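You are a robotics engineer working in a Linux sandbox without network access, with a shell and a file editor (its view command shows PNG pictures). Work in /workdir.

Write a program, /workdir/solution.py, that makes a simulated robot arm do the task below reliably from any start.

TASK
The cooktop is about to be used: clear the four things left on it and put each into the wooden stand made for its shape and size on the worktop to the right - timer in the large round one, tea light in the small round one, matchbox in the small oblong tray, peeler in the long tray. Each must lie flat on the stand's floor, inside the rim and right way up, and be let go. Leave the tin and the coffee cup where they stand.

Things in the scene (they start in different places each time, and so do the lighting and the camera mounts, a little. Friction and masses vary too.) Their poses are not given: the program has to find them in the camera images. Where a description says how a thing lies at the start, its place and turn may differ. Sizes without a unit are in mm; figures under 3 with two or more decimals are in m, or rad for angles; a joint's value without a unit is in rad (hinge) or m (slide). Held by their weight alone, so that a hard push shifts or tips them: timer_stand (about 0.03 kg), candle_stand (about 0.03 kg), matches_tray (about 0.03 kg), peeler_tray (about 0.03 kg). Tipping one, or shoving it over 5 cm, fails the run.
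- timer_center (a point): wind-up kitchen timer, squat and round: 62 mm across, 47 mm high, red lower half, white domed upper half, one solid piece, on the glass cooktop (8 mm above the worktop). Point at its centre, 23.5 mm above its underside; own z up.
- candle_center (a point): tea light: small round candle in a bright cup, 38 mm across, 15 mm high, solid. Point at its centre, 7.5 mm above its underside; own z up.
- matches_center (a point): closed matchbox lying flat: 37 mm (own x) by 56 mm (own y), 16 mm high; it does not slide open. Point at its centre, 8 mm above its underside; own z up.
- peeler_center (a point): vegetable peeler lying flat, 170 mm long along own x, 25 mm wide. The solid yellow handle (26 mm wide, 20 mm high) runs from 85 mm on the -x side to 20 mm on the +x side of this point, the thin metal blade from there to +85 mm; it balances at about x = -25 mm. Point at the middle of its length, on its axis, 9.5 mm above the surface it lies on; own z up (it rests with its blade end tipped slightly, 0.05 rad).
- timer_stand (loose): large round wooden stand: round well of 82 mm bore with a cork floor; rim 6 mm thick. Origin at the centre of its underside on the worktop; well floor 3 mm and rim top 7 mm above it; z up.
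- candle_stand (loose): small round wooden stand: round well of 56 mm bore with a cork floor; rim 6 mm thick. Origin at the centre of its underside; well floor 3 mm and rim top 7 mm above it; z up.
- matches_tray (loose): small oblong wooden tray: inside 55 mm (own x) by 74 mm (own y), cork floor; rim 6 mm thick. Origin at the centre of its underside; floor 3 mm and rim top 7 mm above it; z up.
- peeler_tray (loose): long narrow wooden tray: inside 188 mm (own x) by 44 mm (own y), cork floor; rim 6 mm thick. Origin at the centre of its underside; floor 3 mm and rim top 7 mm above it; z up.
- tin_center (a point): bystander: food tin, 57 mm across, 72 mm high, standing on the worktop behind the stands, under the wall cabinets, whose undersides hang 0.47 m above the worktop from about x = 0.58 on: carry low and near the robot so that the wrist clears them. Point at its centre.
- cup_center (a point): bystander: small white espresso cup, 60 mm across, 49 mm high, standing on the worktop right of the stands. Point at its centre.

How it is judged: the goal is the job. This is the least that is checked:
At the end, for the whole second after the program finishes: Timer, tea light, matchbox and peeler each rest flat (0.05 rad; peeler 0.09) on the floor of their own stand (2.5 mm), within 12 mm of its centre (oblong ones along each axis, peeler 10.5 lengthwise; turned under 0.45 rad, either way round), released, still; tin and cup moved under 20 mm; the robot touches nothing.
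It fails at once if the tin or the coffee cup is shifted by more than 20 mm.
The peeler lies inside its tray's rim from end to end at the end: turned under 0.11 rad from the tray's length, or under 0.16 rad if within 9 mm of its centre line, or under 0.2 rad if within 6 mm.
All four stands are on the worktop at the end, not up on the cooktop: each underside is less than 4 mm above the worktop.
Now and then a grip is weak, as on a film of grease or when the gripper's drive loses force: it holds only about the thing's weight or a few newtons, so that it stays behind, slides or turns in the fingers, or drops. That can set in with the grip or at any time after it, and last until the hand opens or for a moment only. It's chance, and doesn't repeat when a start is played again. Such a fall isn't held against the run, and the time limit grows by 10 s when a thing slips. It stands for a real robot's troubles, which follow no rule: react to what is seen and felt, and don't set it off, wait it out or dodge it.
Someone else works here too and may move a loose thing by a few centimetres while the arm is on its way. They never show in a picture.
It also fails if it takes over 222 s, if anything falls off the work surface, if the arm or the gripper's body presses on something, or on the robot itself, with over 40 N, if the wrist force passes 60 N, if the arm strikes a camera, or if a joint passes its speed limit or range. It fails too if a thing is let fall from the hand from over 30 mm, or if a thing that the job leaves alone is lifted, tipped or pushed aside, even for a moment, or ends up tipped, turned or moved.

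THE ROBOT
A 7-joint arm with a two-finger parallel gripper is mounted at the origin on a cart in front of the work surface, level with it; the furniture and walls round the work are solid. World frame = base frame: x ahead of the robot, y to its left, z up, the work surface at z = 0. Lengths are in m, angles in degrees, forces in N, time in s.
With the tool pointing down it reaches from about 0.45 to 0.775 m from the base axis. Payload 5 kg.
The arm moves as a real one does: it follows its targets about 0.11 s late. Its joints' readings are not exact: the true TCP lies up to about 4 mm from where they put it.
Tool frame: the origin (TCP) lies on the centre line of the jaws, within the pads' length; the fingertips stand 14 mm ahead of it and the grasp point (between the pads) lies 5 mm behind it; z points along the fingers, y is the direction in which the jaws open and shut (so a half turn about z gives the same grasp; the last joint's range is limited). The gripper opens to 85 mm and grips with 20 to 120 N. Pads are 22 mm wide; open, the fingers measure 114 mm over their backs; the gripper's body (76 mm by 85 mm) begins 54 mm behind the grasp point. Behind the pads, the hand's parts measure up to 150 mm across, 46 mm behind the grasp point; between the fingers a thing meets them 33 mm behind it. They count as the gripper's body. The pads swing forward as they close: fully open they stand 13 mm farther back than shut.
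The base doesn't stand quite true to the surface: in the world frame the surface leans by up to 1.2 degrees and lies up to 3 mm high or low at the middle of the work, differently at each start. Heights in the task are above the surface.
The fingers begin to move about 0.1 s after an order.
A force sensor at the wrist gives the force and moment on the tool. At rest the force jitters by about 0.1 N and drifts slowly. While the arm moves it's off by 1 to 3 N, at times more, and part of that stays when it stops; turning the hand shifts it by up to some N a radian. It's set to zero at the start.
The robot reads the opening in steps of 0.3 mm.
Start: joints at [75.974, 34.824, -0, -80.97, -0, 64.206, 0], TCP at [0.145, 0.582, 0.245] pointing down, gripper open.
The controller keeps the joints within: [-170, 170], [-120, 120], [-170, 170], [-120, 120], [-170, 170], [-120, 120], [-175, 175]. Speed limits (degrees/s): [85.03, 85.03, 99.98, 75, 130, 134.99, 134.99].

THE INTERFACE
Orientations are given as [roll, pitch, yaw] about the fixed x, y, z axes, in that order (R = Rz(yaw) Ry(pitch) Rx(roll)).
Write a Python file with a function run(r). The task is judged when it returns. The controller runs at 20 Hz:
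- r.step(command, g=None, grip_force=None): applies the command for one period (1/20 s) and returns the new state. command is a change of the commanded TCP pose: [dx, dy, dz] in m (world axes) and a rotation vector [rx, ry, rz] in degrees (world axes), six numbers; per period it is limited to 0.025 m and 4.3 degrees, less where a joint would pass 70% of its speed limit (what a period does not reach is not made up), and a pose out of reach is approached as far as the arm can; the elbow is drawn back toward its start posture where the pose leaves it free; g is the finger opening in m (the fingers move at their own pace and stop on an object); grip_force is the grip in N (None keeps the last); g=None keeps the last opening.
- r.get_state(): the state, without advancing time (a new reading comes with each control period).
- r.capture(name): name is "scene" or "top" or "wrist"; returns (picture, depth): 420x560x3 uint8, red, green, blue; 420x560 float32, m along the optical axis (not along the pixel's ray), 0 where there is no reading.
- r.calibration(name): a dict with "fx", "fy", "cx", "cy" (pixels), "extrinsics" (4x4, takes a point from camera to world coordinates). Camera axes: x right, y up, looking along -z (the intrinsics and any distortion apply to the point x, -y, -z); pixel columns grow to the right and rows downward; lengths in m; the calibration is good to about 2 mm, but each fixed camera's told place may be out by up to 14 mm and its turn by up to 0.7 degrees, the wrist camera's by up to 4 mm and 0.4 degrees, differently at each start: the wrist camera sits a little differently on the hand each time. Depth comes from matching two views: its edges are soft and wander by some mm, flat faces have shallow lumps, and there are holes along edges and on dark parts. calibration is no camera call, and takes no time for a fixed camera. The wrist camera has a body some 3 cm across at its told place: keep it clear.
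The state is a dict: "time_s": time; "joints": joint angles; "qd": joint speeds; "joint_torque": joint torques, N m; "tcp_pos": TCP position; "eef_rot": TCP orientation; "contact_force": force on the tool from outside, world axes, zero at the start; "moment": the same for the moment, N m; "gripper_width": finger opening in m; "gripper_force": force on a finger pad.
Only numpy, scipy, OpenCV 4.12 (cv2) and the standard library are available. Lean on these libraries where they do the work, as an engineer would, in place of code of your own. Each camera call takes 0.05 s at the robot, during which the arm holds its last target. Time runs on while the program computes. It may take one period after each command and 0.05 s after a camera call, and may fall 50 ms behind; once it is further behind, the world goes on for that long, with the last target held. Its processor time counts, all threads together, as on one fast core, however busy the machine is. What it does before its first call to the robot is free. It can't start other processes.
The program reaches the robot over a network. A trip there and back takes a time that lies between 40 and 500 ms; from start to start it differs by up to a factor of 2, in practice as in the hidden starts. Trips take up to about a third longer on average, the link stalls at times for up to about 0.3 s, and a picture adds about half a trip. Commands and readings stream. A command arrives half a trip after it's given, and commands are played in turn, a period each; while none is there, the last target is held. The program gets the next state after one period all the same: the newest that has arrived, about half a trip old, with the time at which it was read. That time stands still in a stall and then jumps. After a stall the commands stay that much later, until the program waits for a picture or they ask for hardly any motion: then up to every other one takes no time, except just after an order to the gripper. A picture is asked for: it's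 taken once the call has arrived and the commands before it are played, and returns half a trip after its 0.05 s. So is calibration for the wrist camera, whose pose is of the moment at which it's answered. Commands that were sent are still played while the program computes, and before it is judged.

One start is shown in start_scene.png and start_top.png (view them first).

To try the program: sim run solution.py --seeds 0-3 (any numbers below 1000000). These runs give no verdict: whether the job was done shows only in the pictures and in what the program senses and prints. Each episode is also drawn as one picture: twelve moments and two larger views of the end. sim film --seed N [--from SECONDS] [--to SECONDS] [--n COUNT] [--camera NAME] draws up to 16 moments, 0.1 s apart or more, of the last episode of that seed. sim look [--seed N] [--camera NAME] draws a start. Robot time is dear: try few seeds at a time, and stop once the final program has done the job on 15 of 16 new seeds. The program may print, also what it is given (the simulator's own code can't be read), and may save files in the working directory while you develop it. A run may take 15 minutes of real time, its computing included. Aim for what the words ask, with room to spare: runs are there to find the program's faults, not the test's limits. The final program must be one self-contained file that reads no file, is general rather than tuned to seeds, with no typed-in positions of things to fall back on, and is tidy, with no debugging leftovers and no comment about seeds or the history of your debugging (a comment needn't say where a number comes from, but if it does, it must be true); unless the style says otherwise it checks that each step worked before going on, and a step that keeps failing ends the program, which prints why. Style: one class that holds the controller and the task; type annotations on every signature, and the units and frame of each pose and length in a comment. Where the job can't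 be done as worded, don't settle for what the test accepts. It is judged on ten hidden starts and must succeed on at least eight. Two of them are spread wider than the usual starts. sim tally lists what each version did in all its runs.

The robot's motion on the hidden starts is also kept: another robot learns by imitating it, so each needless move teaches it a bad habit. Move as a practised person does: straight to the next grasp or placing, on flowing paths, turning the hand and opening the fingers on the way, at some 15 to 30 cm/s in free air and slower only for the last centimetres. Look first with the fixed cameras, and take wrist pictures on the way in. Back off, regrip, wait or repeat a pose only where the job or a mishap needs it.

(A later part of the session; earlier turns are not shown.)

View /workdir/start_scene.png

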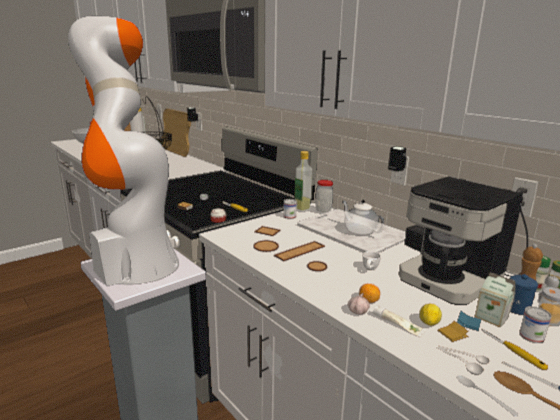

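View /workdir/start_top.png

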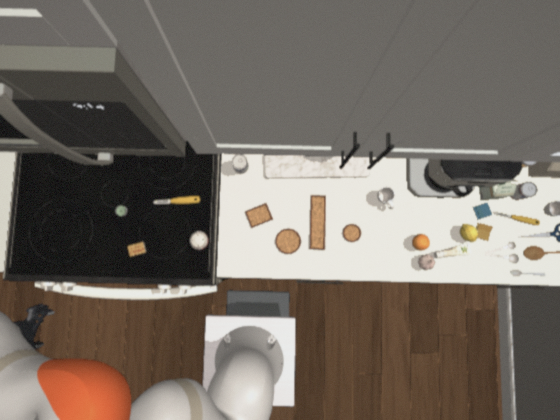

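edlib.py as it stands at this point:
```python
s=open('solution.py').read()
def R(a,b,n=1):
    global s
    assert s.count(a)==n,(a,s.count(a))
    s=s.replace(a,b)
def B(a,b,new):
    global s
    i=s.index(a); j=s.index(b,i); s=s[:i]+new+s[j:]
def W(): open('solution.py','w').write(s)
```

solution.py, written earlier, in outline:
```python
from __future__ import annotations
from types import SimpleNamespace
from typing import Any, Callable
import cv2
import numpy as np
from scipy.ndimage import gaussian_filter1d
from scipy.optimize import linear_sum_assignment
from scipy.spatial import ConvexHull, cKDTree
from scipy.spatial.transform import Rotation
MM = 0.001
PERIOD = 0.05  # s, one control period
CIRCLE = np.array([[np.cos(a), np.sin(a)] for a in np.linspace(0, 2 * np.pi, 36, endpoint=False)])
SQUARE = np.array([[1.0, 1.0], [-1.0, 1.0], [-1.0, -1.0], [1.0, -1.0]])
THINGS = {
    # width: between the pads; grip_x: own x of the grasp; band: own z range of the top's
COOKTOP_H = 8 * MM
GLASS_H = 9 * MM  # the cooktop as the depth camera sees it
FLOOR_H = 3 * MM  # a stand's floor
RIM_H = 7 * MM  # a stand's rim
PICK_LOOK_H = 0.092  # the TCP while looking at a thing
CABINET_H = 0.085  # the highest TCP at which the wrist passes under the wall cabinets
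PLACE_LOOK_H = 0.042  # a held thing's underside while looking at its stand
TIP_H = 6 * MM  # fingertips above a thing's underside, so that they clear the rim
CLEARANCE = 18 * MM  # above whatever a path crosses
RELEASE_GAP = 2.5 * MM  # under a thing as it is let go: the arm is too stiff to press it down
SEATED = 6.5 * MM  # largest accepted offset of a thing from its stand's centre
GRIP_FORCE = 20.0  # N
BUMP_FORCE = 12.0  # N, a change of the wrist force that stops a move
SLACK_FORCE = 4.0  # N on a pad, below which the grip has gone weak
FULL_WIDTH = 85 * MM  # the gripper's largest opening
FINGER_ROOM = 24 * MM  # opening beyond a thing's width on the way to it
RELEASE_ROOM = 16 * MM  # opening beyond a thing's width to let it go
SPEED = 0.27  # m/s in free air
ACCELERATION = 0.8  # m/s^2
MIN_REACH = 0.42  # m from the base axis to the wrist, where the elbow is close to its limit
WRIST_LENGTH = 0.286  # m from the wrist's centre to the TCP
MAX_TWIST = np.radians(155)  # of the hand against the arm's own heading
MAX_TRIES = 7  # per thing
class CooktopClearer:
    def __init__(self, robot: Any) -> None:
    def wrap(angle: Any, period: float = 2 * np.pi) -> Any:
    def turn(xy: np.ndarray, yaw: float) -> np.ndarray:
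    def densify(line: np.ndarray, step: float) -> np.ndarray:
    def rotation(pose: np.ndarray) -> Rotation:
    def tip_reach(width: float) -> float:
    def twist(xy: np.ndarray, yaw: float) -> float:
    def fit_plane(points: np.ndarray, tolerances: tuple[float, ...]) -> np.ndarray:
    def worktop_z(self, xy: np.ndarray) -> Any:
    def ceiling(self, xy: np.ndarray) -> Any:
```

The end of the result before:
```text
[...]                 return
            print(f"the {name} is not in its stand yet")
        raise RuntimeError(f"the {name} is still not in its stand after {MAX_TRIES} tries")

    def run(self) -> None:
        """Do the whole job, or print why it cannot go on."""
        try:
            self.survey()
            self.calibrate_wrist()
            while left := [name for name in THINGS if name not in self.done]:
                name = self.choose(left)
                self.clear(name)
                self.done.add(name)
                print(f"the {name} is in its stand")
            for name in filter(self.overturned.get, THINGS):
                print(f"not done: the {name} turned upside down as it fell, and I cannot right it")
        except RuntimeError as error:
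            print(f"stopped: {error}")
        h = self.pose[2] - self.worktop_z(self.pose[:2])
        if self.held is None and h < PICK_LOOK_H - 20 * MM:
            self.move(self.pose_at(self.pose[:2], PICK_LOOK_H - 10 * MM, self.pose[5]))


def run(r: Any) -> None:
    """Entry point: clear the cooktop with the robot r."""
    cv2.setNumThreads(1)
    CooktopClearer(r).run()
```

```bash
cd /workdir; cat > ed.py <<'E'
from edlib import *
B("    def route(","        travel = np",'''    def safe_heights(self, poses: np.ndarray) -> np.ndarray:
        """The TCP z (m, world) at which the hand and its load clear everything, above each pose (world)."""
        back, front, half_width, depth = self.footprint()
        points = self.obstacles(self.held)
        margin = np.where(points[:, 2] > 35 * MM, 30 * MM, 15 * MM)
        heights = np.empty(len(poses))
        for i, pose in enumerate(poses):
            x, y = self.turn(points[:, :2] - pose[:2], -pose[5]).T
            under = (x > back - margin) & (x < front + margin) & (np.abs(y) < half_width + margin)
            heights[i] = points[under, 2].max(initial=GLASS_H + 4 * MM) + CLEARANCE + depth
        if self.held is not None:  # should the load fall, the fingers must pass over it as they shut
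            heights = np.maximum(heights, GLASS_H + THINGS[self.held].height + self.tip_reach(0) + 2 * MM)
        return heights + self.worktop_z(poses[:, :2])

    def route(self, goal: np.ndarray) -> np.ndarray:
        """Poses (world) of one low arch from here to the goal, over what lies between."""
        share = np.linspace(0, 1, 40)
        poses = self.pose + share[:, None] * (goal - self.pose)
        radius = np.linalg.norm(poses[:, :2], axis=1)
        least = min(radius[0], radius[-1], MIN_REACH + 0.03)
        poses[:, :2] *= np.maximum(1, least / radius)[:, None]

        needed = self.safe_heights(poses)
''')
B("    def least_carry_h(","    def held_side(","")
R('''            h = max(PLACE_LOOK_H + self.footprint()[3], self.least_carry_h())
''','''            h = PLACE_LOOK_H + self.footprint()[3]
''')
R('''"""A pose at h on the way in to xy (m, surface), set back (m, tool -x) for a clear view."""''','''"""A safe pose at h or above on the way in to xy (m, surface), set back (m, tool -x) for a clear view."""''')
R('''        return self.pose_at(at * max(1, MIN_REACH / np.linalg.norm(at)), h, yaw)
''','''        at *= max(1, MIN_REACH / np.linalg.norm(at))
        safe = self.safe_heights(np.array([self.pose_at(place, h, yaw) for place in (at, xy)])).max()
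        return self.pose_at(at, max(h, safe - self.worktop_z(at)), yaw)
''')
R('''        others = view.points[::6]
        others = others[(others[:, 2] > spot[3] + 4 * MM) & (others[:, 2] < PICK_LOOK_H - 25 * MM)]
''','''        others = view.points[(view.points[:, 2] > spot[3] + 4 * MM) & (view.tool[:, 2] > 20 * MM)][::6]
''')
R("        if len(others) > 8:\n","        if len(others) > 8:  # drop the stray points\n")
R("        self.overturned = dict.fromkeys(THINGS, False)\n","        self.overturned = dict.fromkeys(THINGS, False)  # seen upside down after a mishap\n")
R("        h = self.pose[2] - self.worktop_z(self.pose[:2])\n        if self.held","        h = self.pose[2] - self.worktop_z(self.pose[:2])  # m, surface\n        if self.held")
R('''        x, y, z = self.wrist_cloud()[0].T / MM
''','''        x, y, z = self.wrist_cloud()[0].T / MM  # mm, tool
''')
R("for angle, rate in ((elbow, 42), (twist, 75), (poses[:, 5], 70), (poses[:, 3], 25), (poses[:, 4], 25)):","limits = (elbow, 42), (twist, 75), (poses[:, 5], 70), (poses[:, 3], 25), (poses[:, 4], 25)  # degrees/s\n        for angle, rate in limits:")
R("        def weak_at_lift() -> bool:\n",'        def weak_at_lift() -> bool:\n            """The grip has gone weak while the thing can still be set down where it lay."""\n')
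W()
E
python3 ed.py; python3 -c "import solution"; sim run solution.py --seeds 100-107 > f1; grep -v "drawn" f1
```

```text
seed 100: ran (45.78 s, 1.03 s of it while the program computed)
  peaks (forces smoothed over 0.04 s; joint_speed as a share of its limit): {'wrist_N': 8.56, 'joint_speed': 0.55}
  printed:
    the tea light is in its stand
    the peeler is in its stand
    the timer is in its stand
    the matchbox is in its stand
seed 101: ran (46.18 s, 0.98 s of it while the program computed)
  peaks (forces smoothed over 0.04 s; joint_speed as a share of its limit): {'wrist_N': 11.06, 'joint_speed': 0.52}
  printed:
    the timer is in its stand
    the tea light is in its stand
    the matchbox is in its stand
    the peeler is in its stand
seed 102: ran (43.75 s, 0.84 s of it while the program computed)
  peaks (forces smoothed over 0.04 s; joint_speed as a share of its limit): {'wrist_N': 11.91, 'joint_speed': 0.55}; upsets: ['timer was moved 26 mm at 2.7 s']
  printed:
    the tea light is in its stand
    the timer is in its stand
    the peeler is in its stand
    the matchbox is in its stand
seed 103: ran (43.84 s, 1.02 s of it while the program computed)
  peaks (forces smoothed over 0.04 s; joint_speed as a share of its limit): {'wrist_N': 16.02, 'joint_speed': 0.46}; upsets: ['timer was moved 18 mm at 3.0 s']
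  printed:
    the timer is in its stand
    the tea light is in its stand
    the matchbox is in its stand
    the peeler is in its stand
seed 104: ran (45.58 s, 0.88 s of it while the program computed)
  peaks (forces smoothed over 0.04 s; joint_speed as a share of its limit): {'wrist_N': 14.29, 'joint_speed': 0.56}
  printed:
    the tea light is in its stand
    the timer is in its stand
    the matchbox is in its stand
    the peeler is in its stand
seed 105: ran (57.14 s, 0.99 s of it while the program computed)
  peaks (forces smoothed over 0.04 s; joint_speed as a share of its limit): {'wrist_N': 9.47, 'joint_speed': 0.55}; upsets: ['timer was moved 29 mm at 3.6 s']
  printed:
    the tea light is in its stand
    the matchbox is in its stand
    the peeler is in its stand
    the timer slipped out of the fingers
    the timer is not in its stand yet
    the timer is in its stand
seed 106: ran (46.72 s, 0.97 s of it while the program computed)
  peaks (forces smoothed over 0.04 s; joint_speed as a share of its limit): {'wrist_N': 11.62, 'joint_speed': 0.47}
  printed:
    the tea light is in its stand
    the timer is in its stand
    the peeler is in its stand
    the matchbox is in its stand
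seed 107: ran (45.27 s, 0.97 s of it while the program computed)
  peaks (forces smoothed over 0.04 s; joint_speed as a share of its limit): {'wrist_N': 7.68, 'joint_speed': 0.55}
  printed:
    the timer is in its stand
    the tea light is in its stand
    the matchbox slipped out of the fingers
    the matchbox is not in its stand yet
    the matchbox is in its stand
    the peeler is in its stand
8 run
```

```bash
cd /workdir; sim run solution.py --seeds 108-115 > f2; grep -v "drawn" f2; cat > ends.py <<'E'
import re,cv2,numpy as np,sys
for f in ('f1','f2'):
    t=[]
    for s,p in re.findall(r'seed (\d+) drawn, picture: (\S+)',open(f).read()):
        a=cv2.imread(p); w=cv2.resize(a[675:,:600],(400,300)); top=cv2.resize(a[830:980,830:1080],(500,300),interpolation=cv2.INTER_CUBIC)
        x=np.hstack([w,top]); cv2.putText(x,s,(5,25),0,.8,(0,0,255),2); t.append(x)
    cv2.imwrite(f'd/{f}.png',np.vstack([np.hstack(t[i:i+2]) for i in range(0,8,2)]))
E
python3 ends.py
```

View /workdir/d/f1.png

View /workdir/d/f2.png

```text
seed 108: ran (43.31 s, 0.91 s of it while the program computed)
  peaks (forces smoothed over 0.04 s; joint_speed as a share of its limit): {'wrist_N': 12.89, 'joint_speed': 0.49}; upsets: ['timer was moved 27 mm at 2.8 s']
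  printed:
    the timer is in its stand
    the tea light is in its stand
    the matchbox is in its stand
    the peeler is in its stand
seed 109: ran (45.15 s, 0.97 s of it while the program computed)
  peaks (forces smoothed over 0.04 s; joint_speed as a share of its limit): {'wrist_N': 15.0, 'joint_speed': 0.54}
  printed:
    the timer is in its stand
    the tea light is in its stand
    the matchbox is in its stand
    the peeler is in its stand
seed 110: ran (49.97 s, 0.97 s of it while the program computed)
  peaks (forces smoothed over 0.04 s; joint_speed as a share of its limit): {'wrist_N': 13.05, 'joint_speed': 0.55}
  printed:
    the tea light is in its stand
    the peeler slipped out of the fingers
    the peeler is not in its stand yet
    the peeler is in its stand
    the matchbox is in its stand
    the timer is in its stand
seed 111: ran (49.03 s, 0.82 s of it while the program computed)
  peaks (forces smoothed over 0.04 s; joint_speed as a share of its limit): {'wrist_N': 10.21, 'joint_speed': 0.55}
  printed:
    the timer is in its stand
    the tea light is in its stand
    the matchbox is in its stand
    the peeler is in its stand
seed 112: ran (44.39 s, 0.8 s of it while the program computed)
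  peaks (forces smoothed over 0.04 s; joint_speed as a share of its limit): {'wrist_N': 10.22, 'joint_speed': 0.46}
  printed:
    the tea light has moved in the fingers
    the tea light is in its stand
    the timer is in its stand
    the peeler is in its stand
    the matchbox is in its stand
seed 113: ran (42.27 s, 0.97 s of it while the program computed)
  peaks (forces smoothed over 0.04 s; joint_speed as a share of its limit): {'wrist_N': 11.76, 'joint_speed': 0.54}
  printed:
    the timer is in its stand
    the tea light is in its stand
    the peeler is in its stand
    the matchbox is in its stand
seed 114: ran (45.66 s, 0.84 s of it while the program computed)
  peaks (forces smoothed over 0.04 s; joint_speed as a share of its limit): {'wrist_N': 12.65, 'joint_speed': 0.55}
  printed:
    the timer is in its stand
    the tea light is in its stand
    the peeler is in its stand
    the matchbox is in its stand
seed 115: ran (42.68 s, 0.88 s of it while the program computed)
  peaks (forces smoothed over 0.04 s; joint_speed as a share of its limit): {'wrist_N': 9.43, 'joint_speed': 0.51}
  printed:
    the tea light is in its stand
    the timer is in its stand
    the matchbox is in its stand
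    the peeler is in its stand
8 run
```

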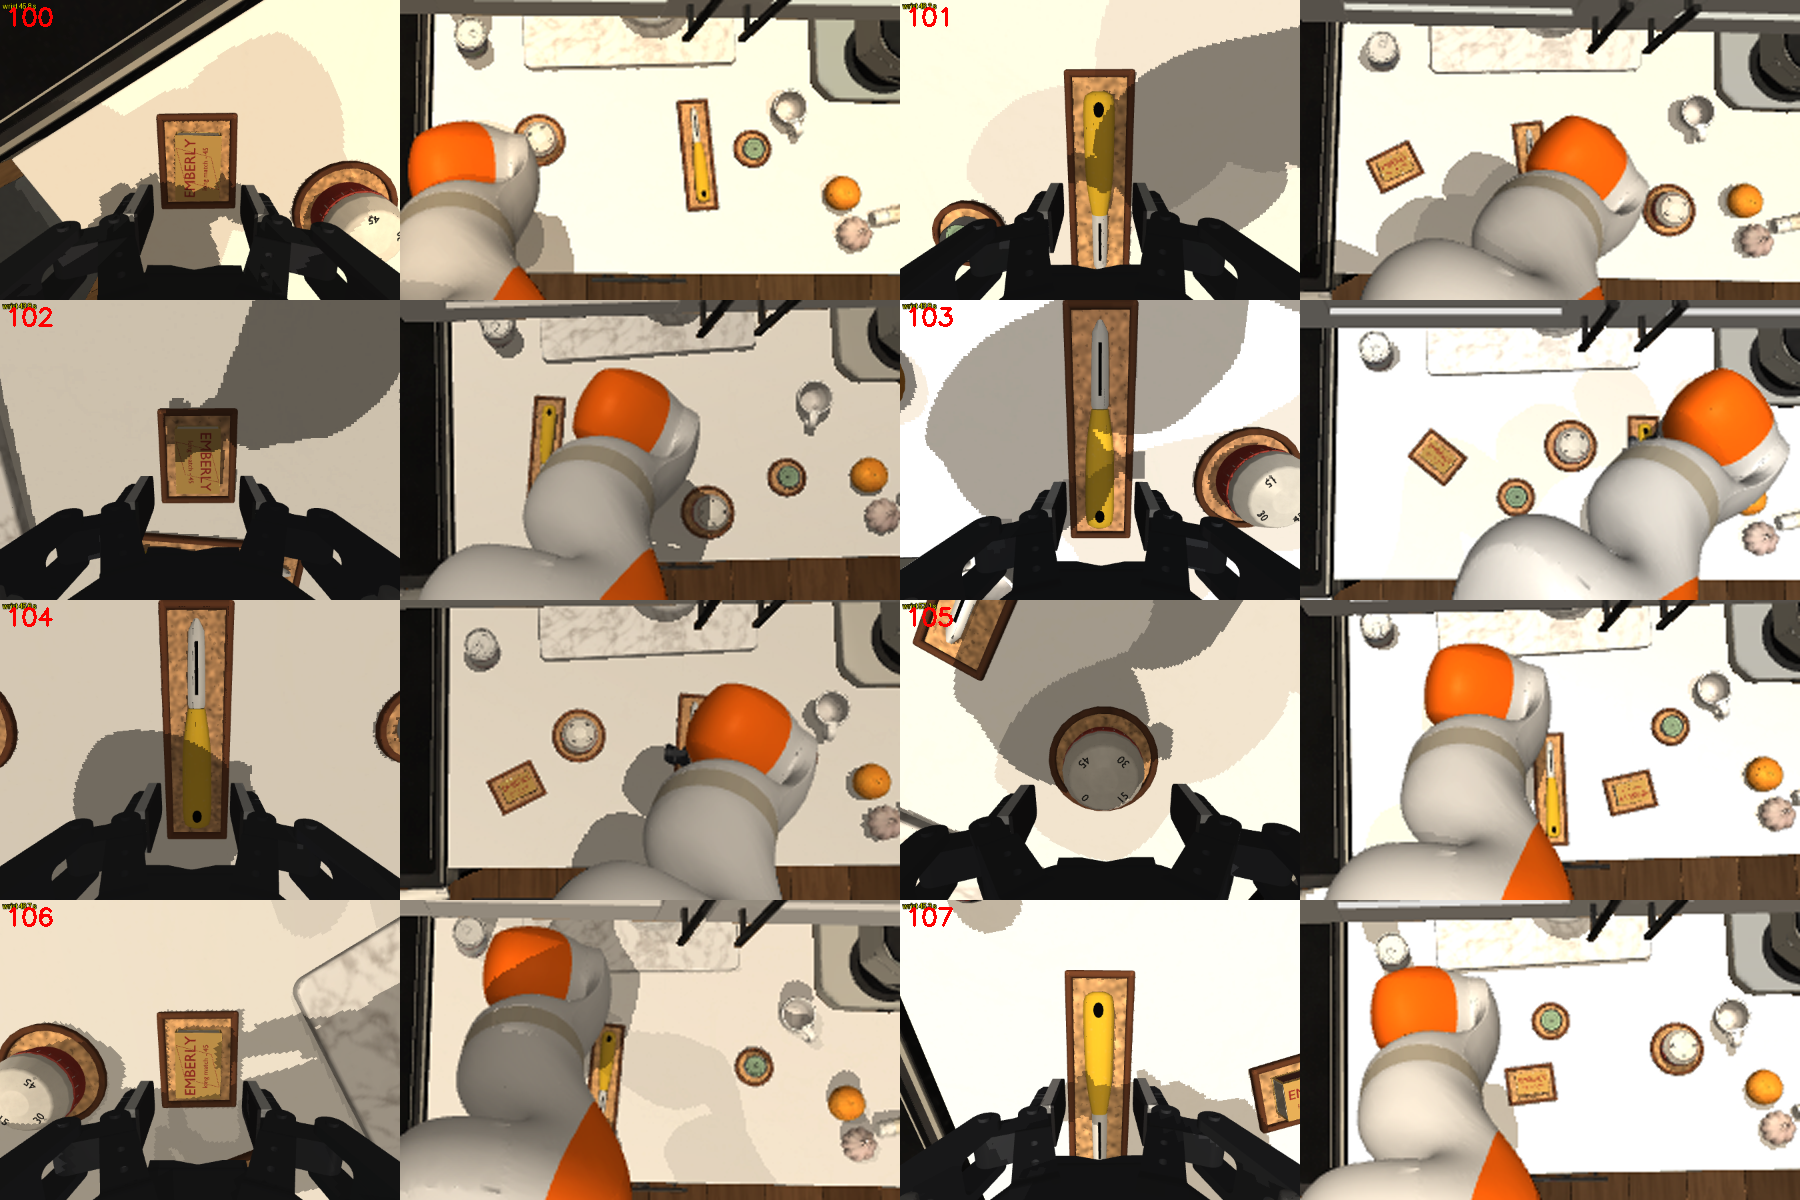

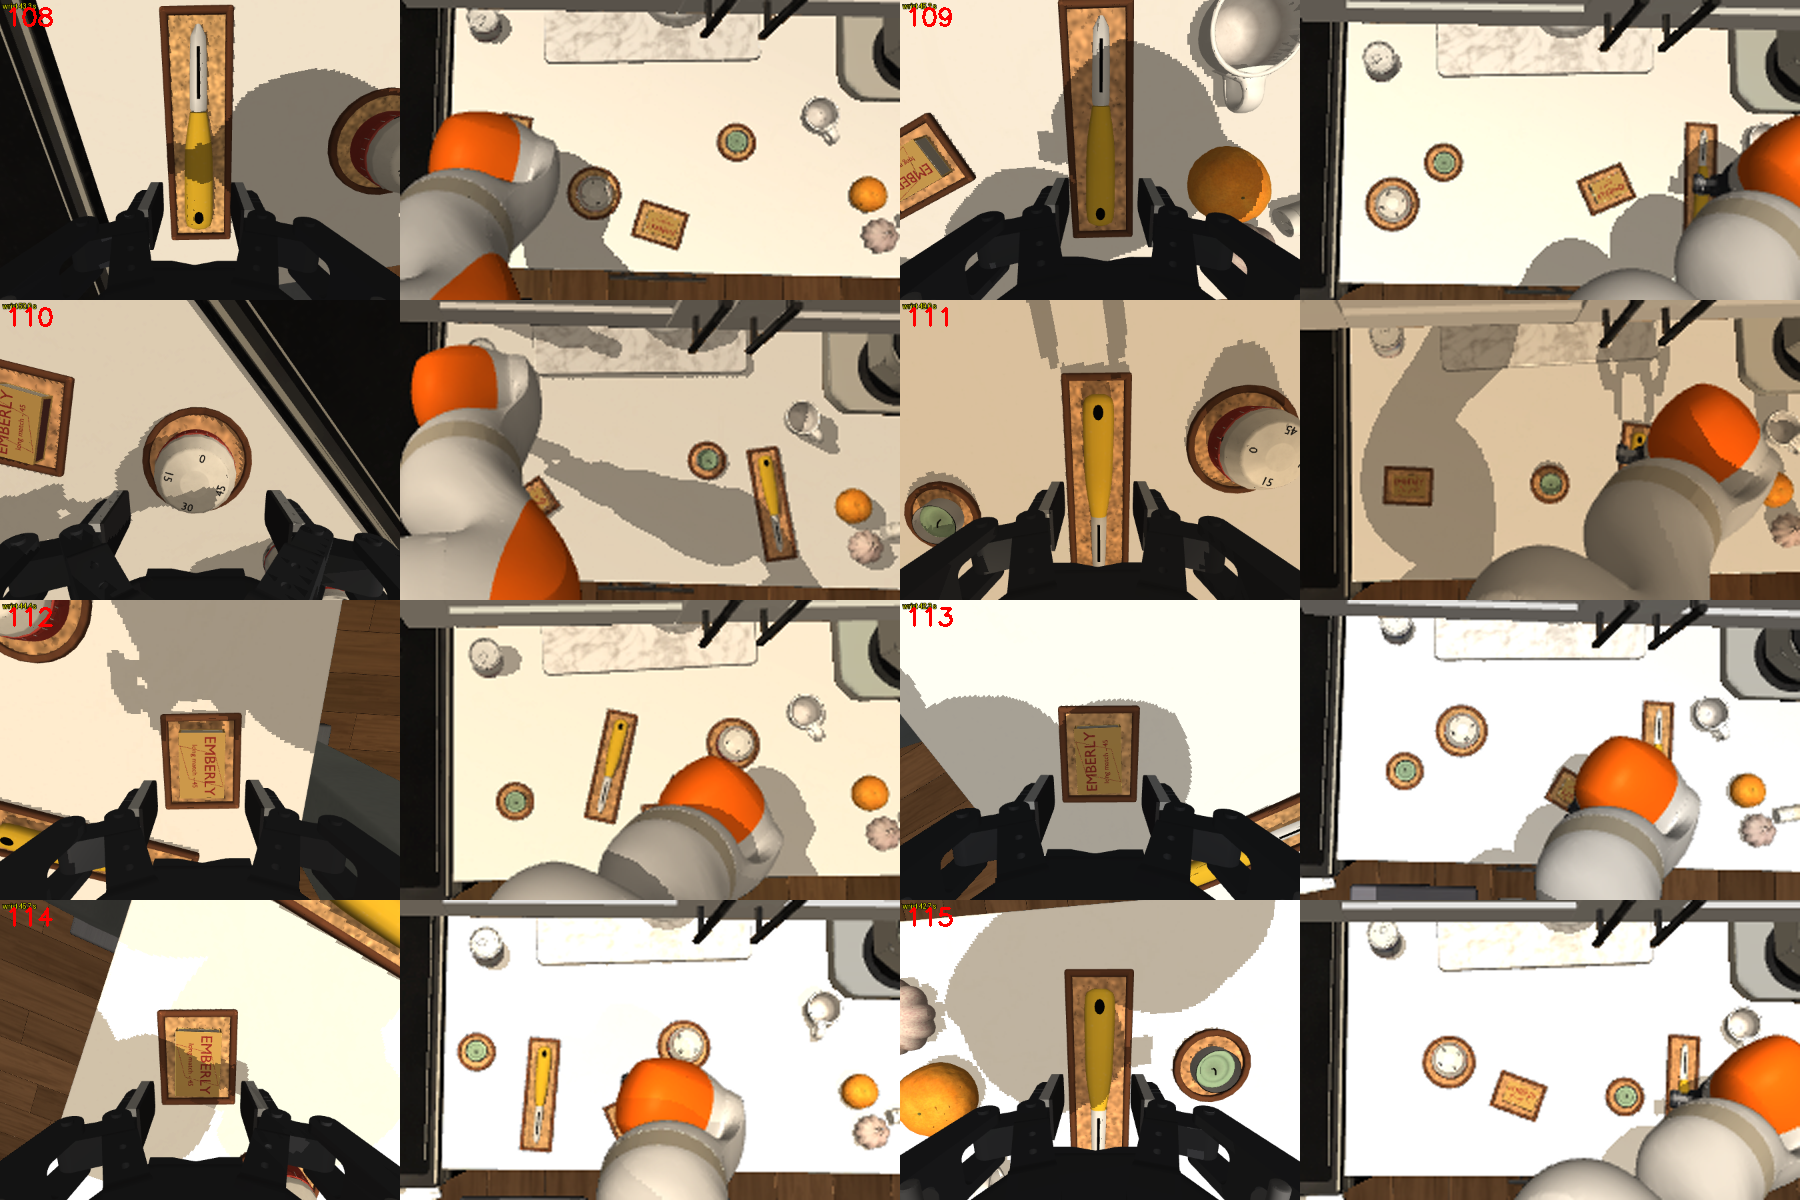

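```bash
cd /workdir; sim tally; grep -niE "seed|debug|pickle|open\(" solution.py; awk 'length>120' solution.py | wc -l; wc -l solution.py
```

```text
version 1, probe.py: 4 runs, on seeds 0-3; peak wrist force 0 N, highest fall 0 mm, largest shift of a thing to be left alone 0 mm
version 2, probe2.py: 4 runs, on seeds 1-4; peak wrist force 3 N, highest fall 0 mm, largest shift of a thing to be left alone 0 mm
version 3, dev.py: 2 runs, on seeds 1-2; peak wrist force 17 N, highest fall 0 mm, largest shift of a thing to be left alone 0 mm
version 4, dev.py: 6 runs, on seeds 5-10; peak wrist force 15 N, highest fall 0 mm, largest shift of a thing to be left alone 0 mm
version 5, dev.py: 6 runs, on seeds 7,11-15; peak wrist force 43 N, highest fall 0 mm, largest shift of a thing to be left alone 0 mm
version 6, push.py: 2 runs, on seeds 15-16; peak wrist force 60 N, highest fall 0 mm, largest shift of a thing to be left alone 0 mm
version 7, drop.py: 2 runs, on seeds 17-18; peak wrist force 57 N, highest fall 34 mm, largest shift of a thing to be left alone 0 mm
version 8, drop.py: 3 runs, on seeds 18-20; peak wrist force 13 N, highest fall 42 mm, largest shift of a thing to be left alone 0 mm
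version 9, solution.py as it stands: 16 runs, on seeds 100-115; peak wrist force 16 N, highest fall 16 mm, largest shift of a thing to be left alone 0 mm
0
957 solution.py
```

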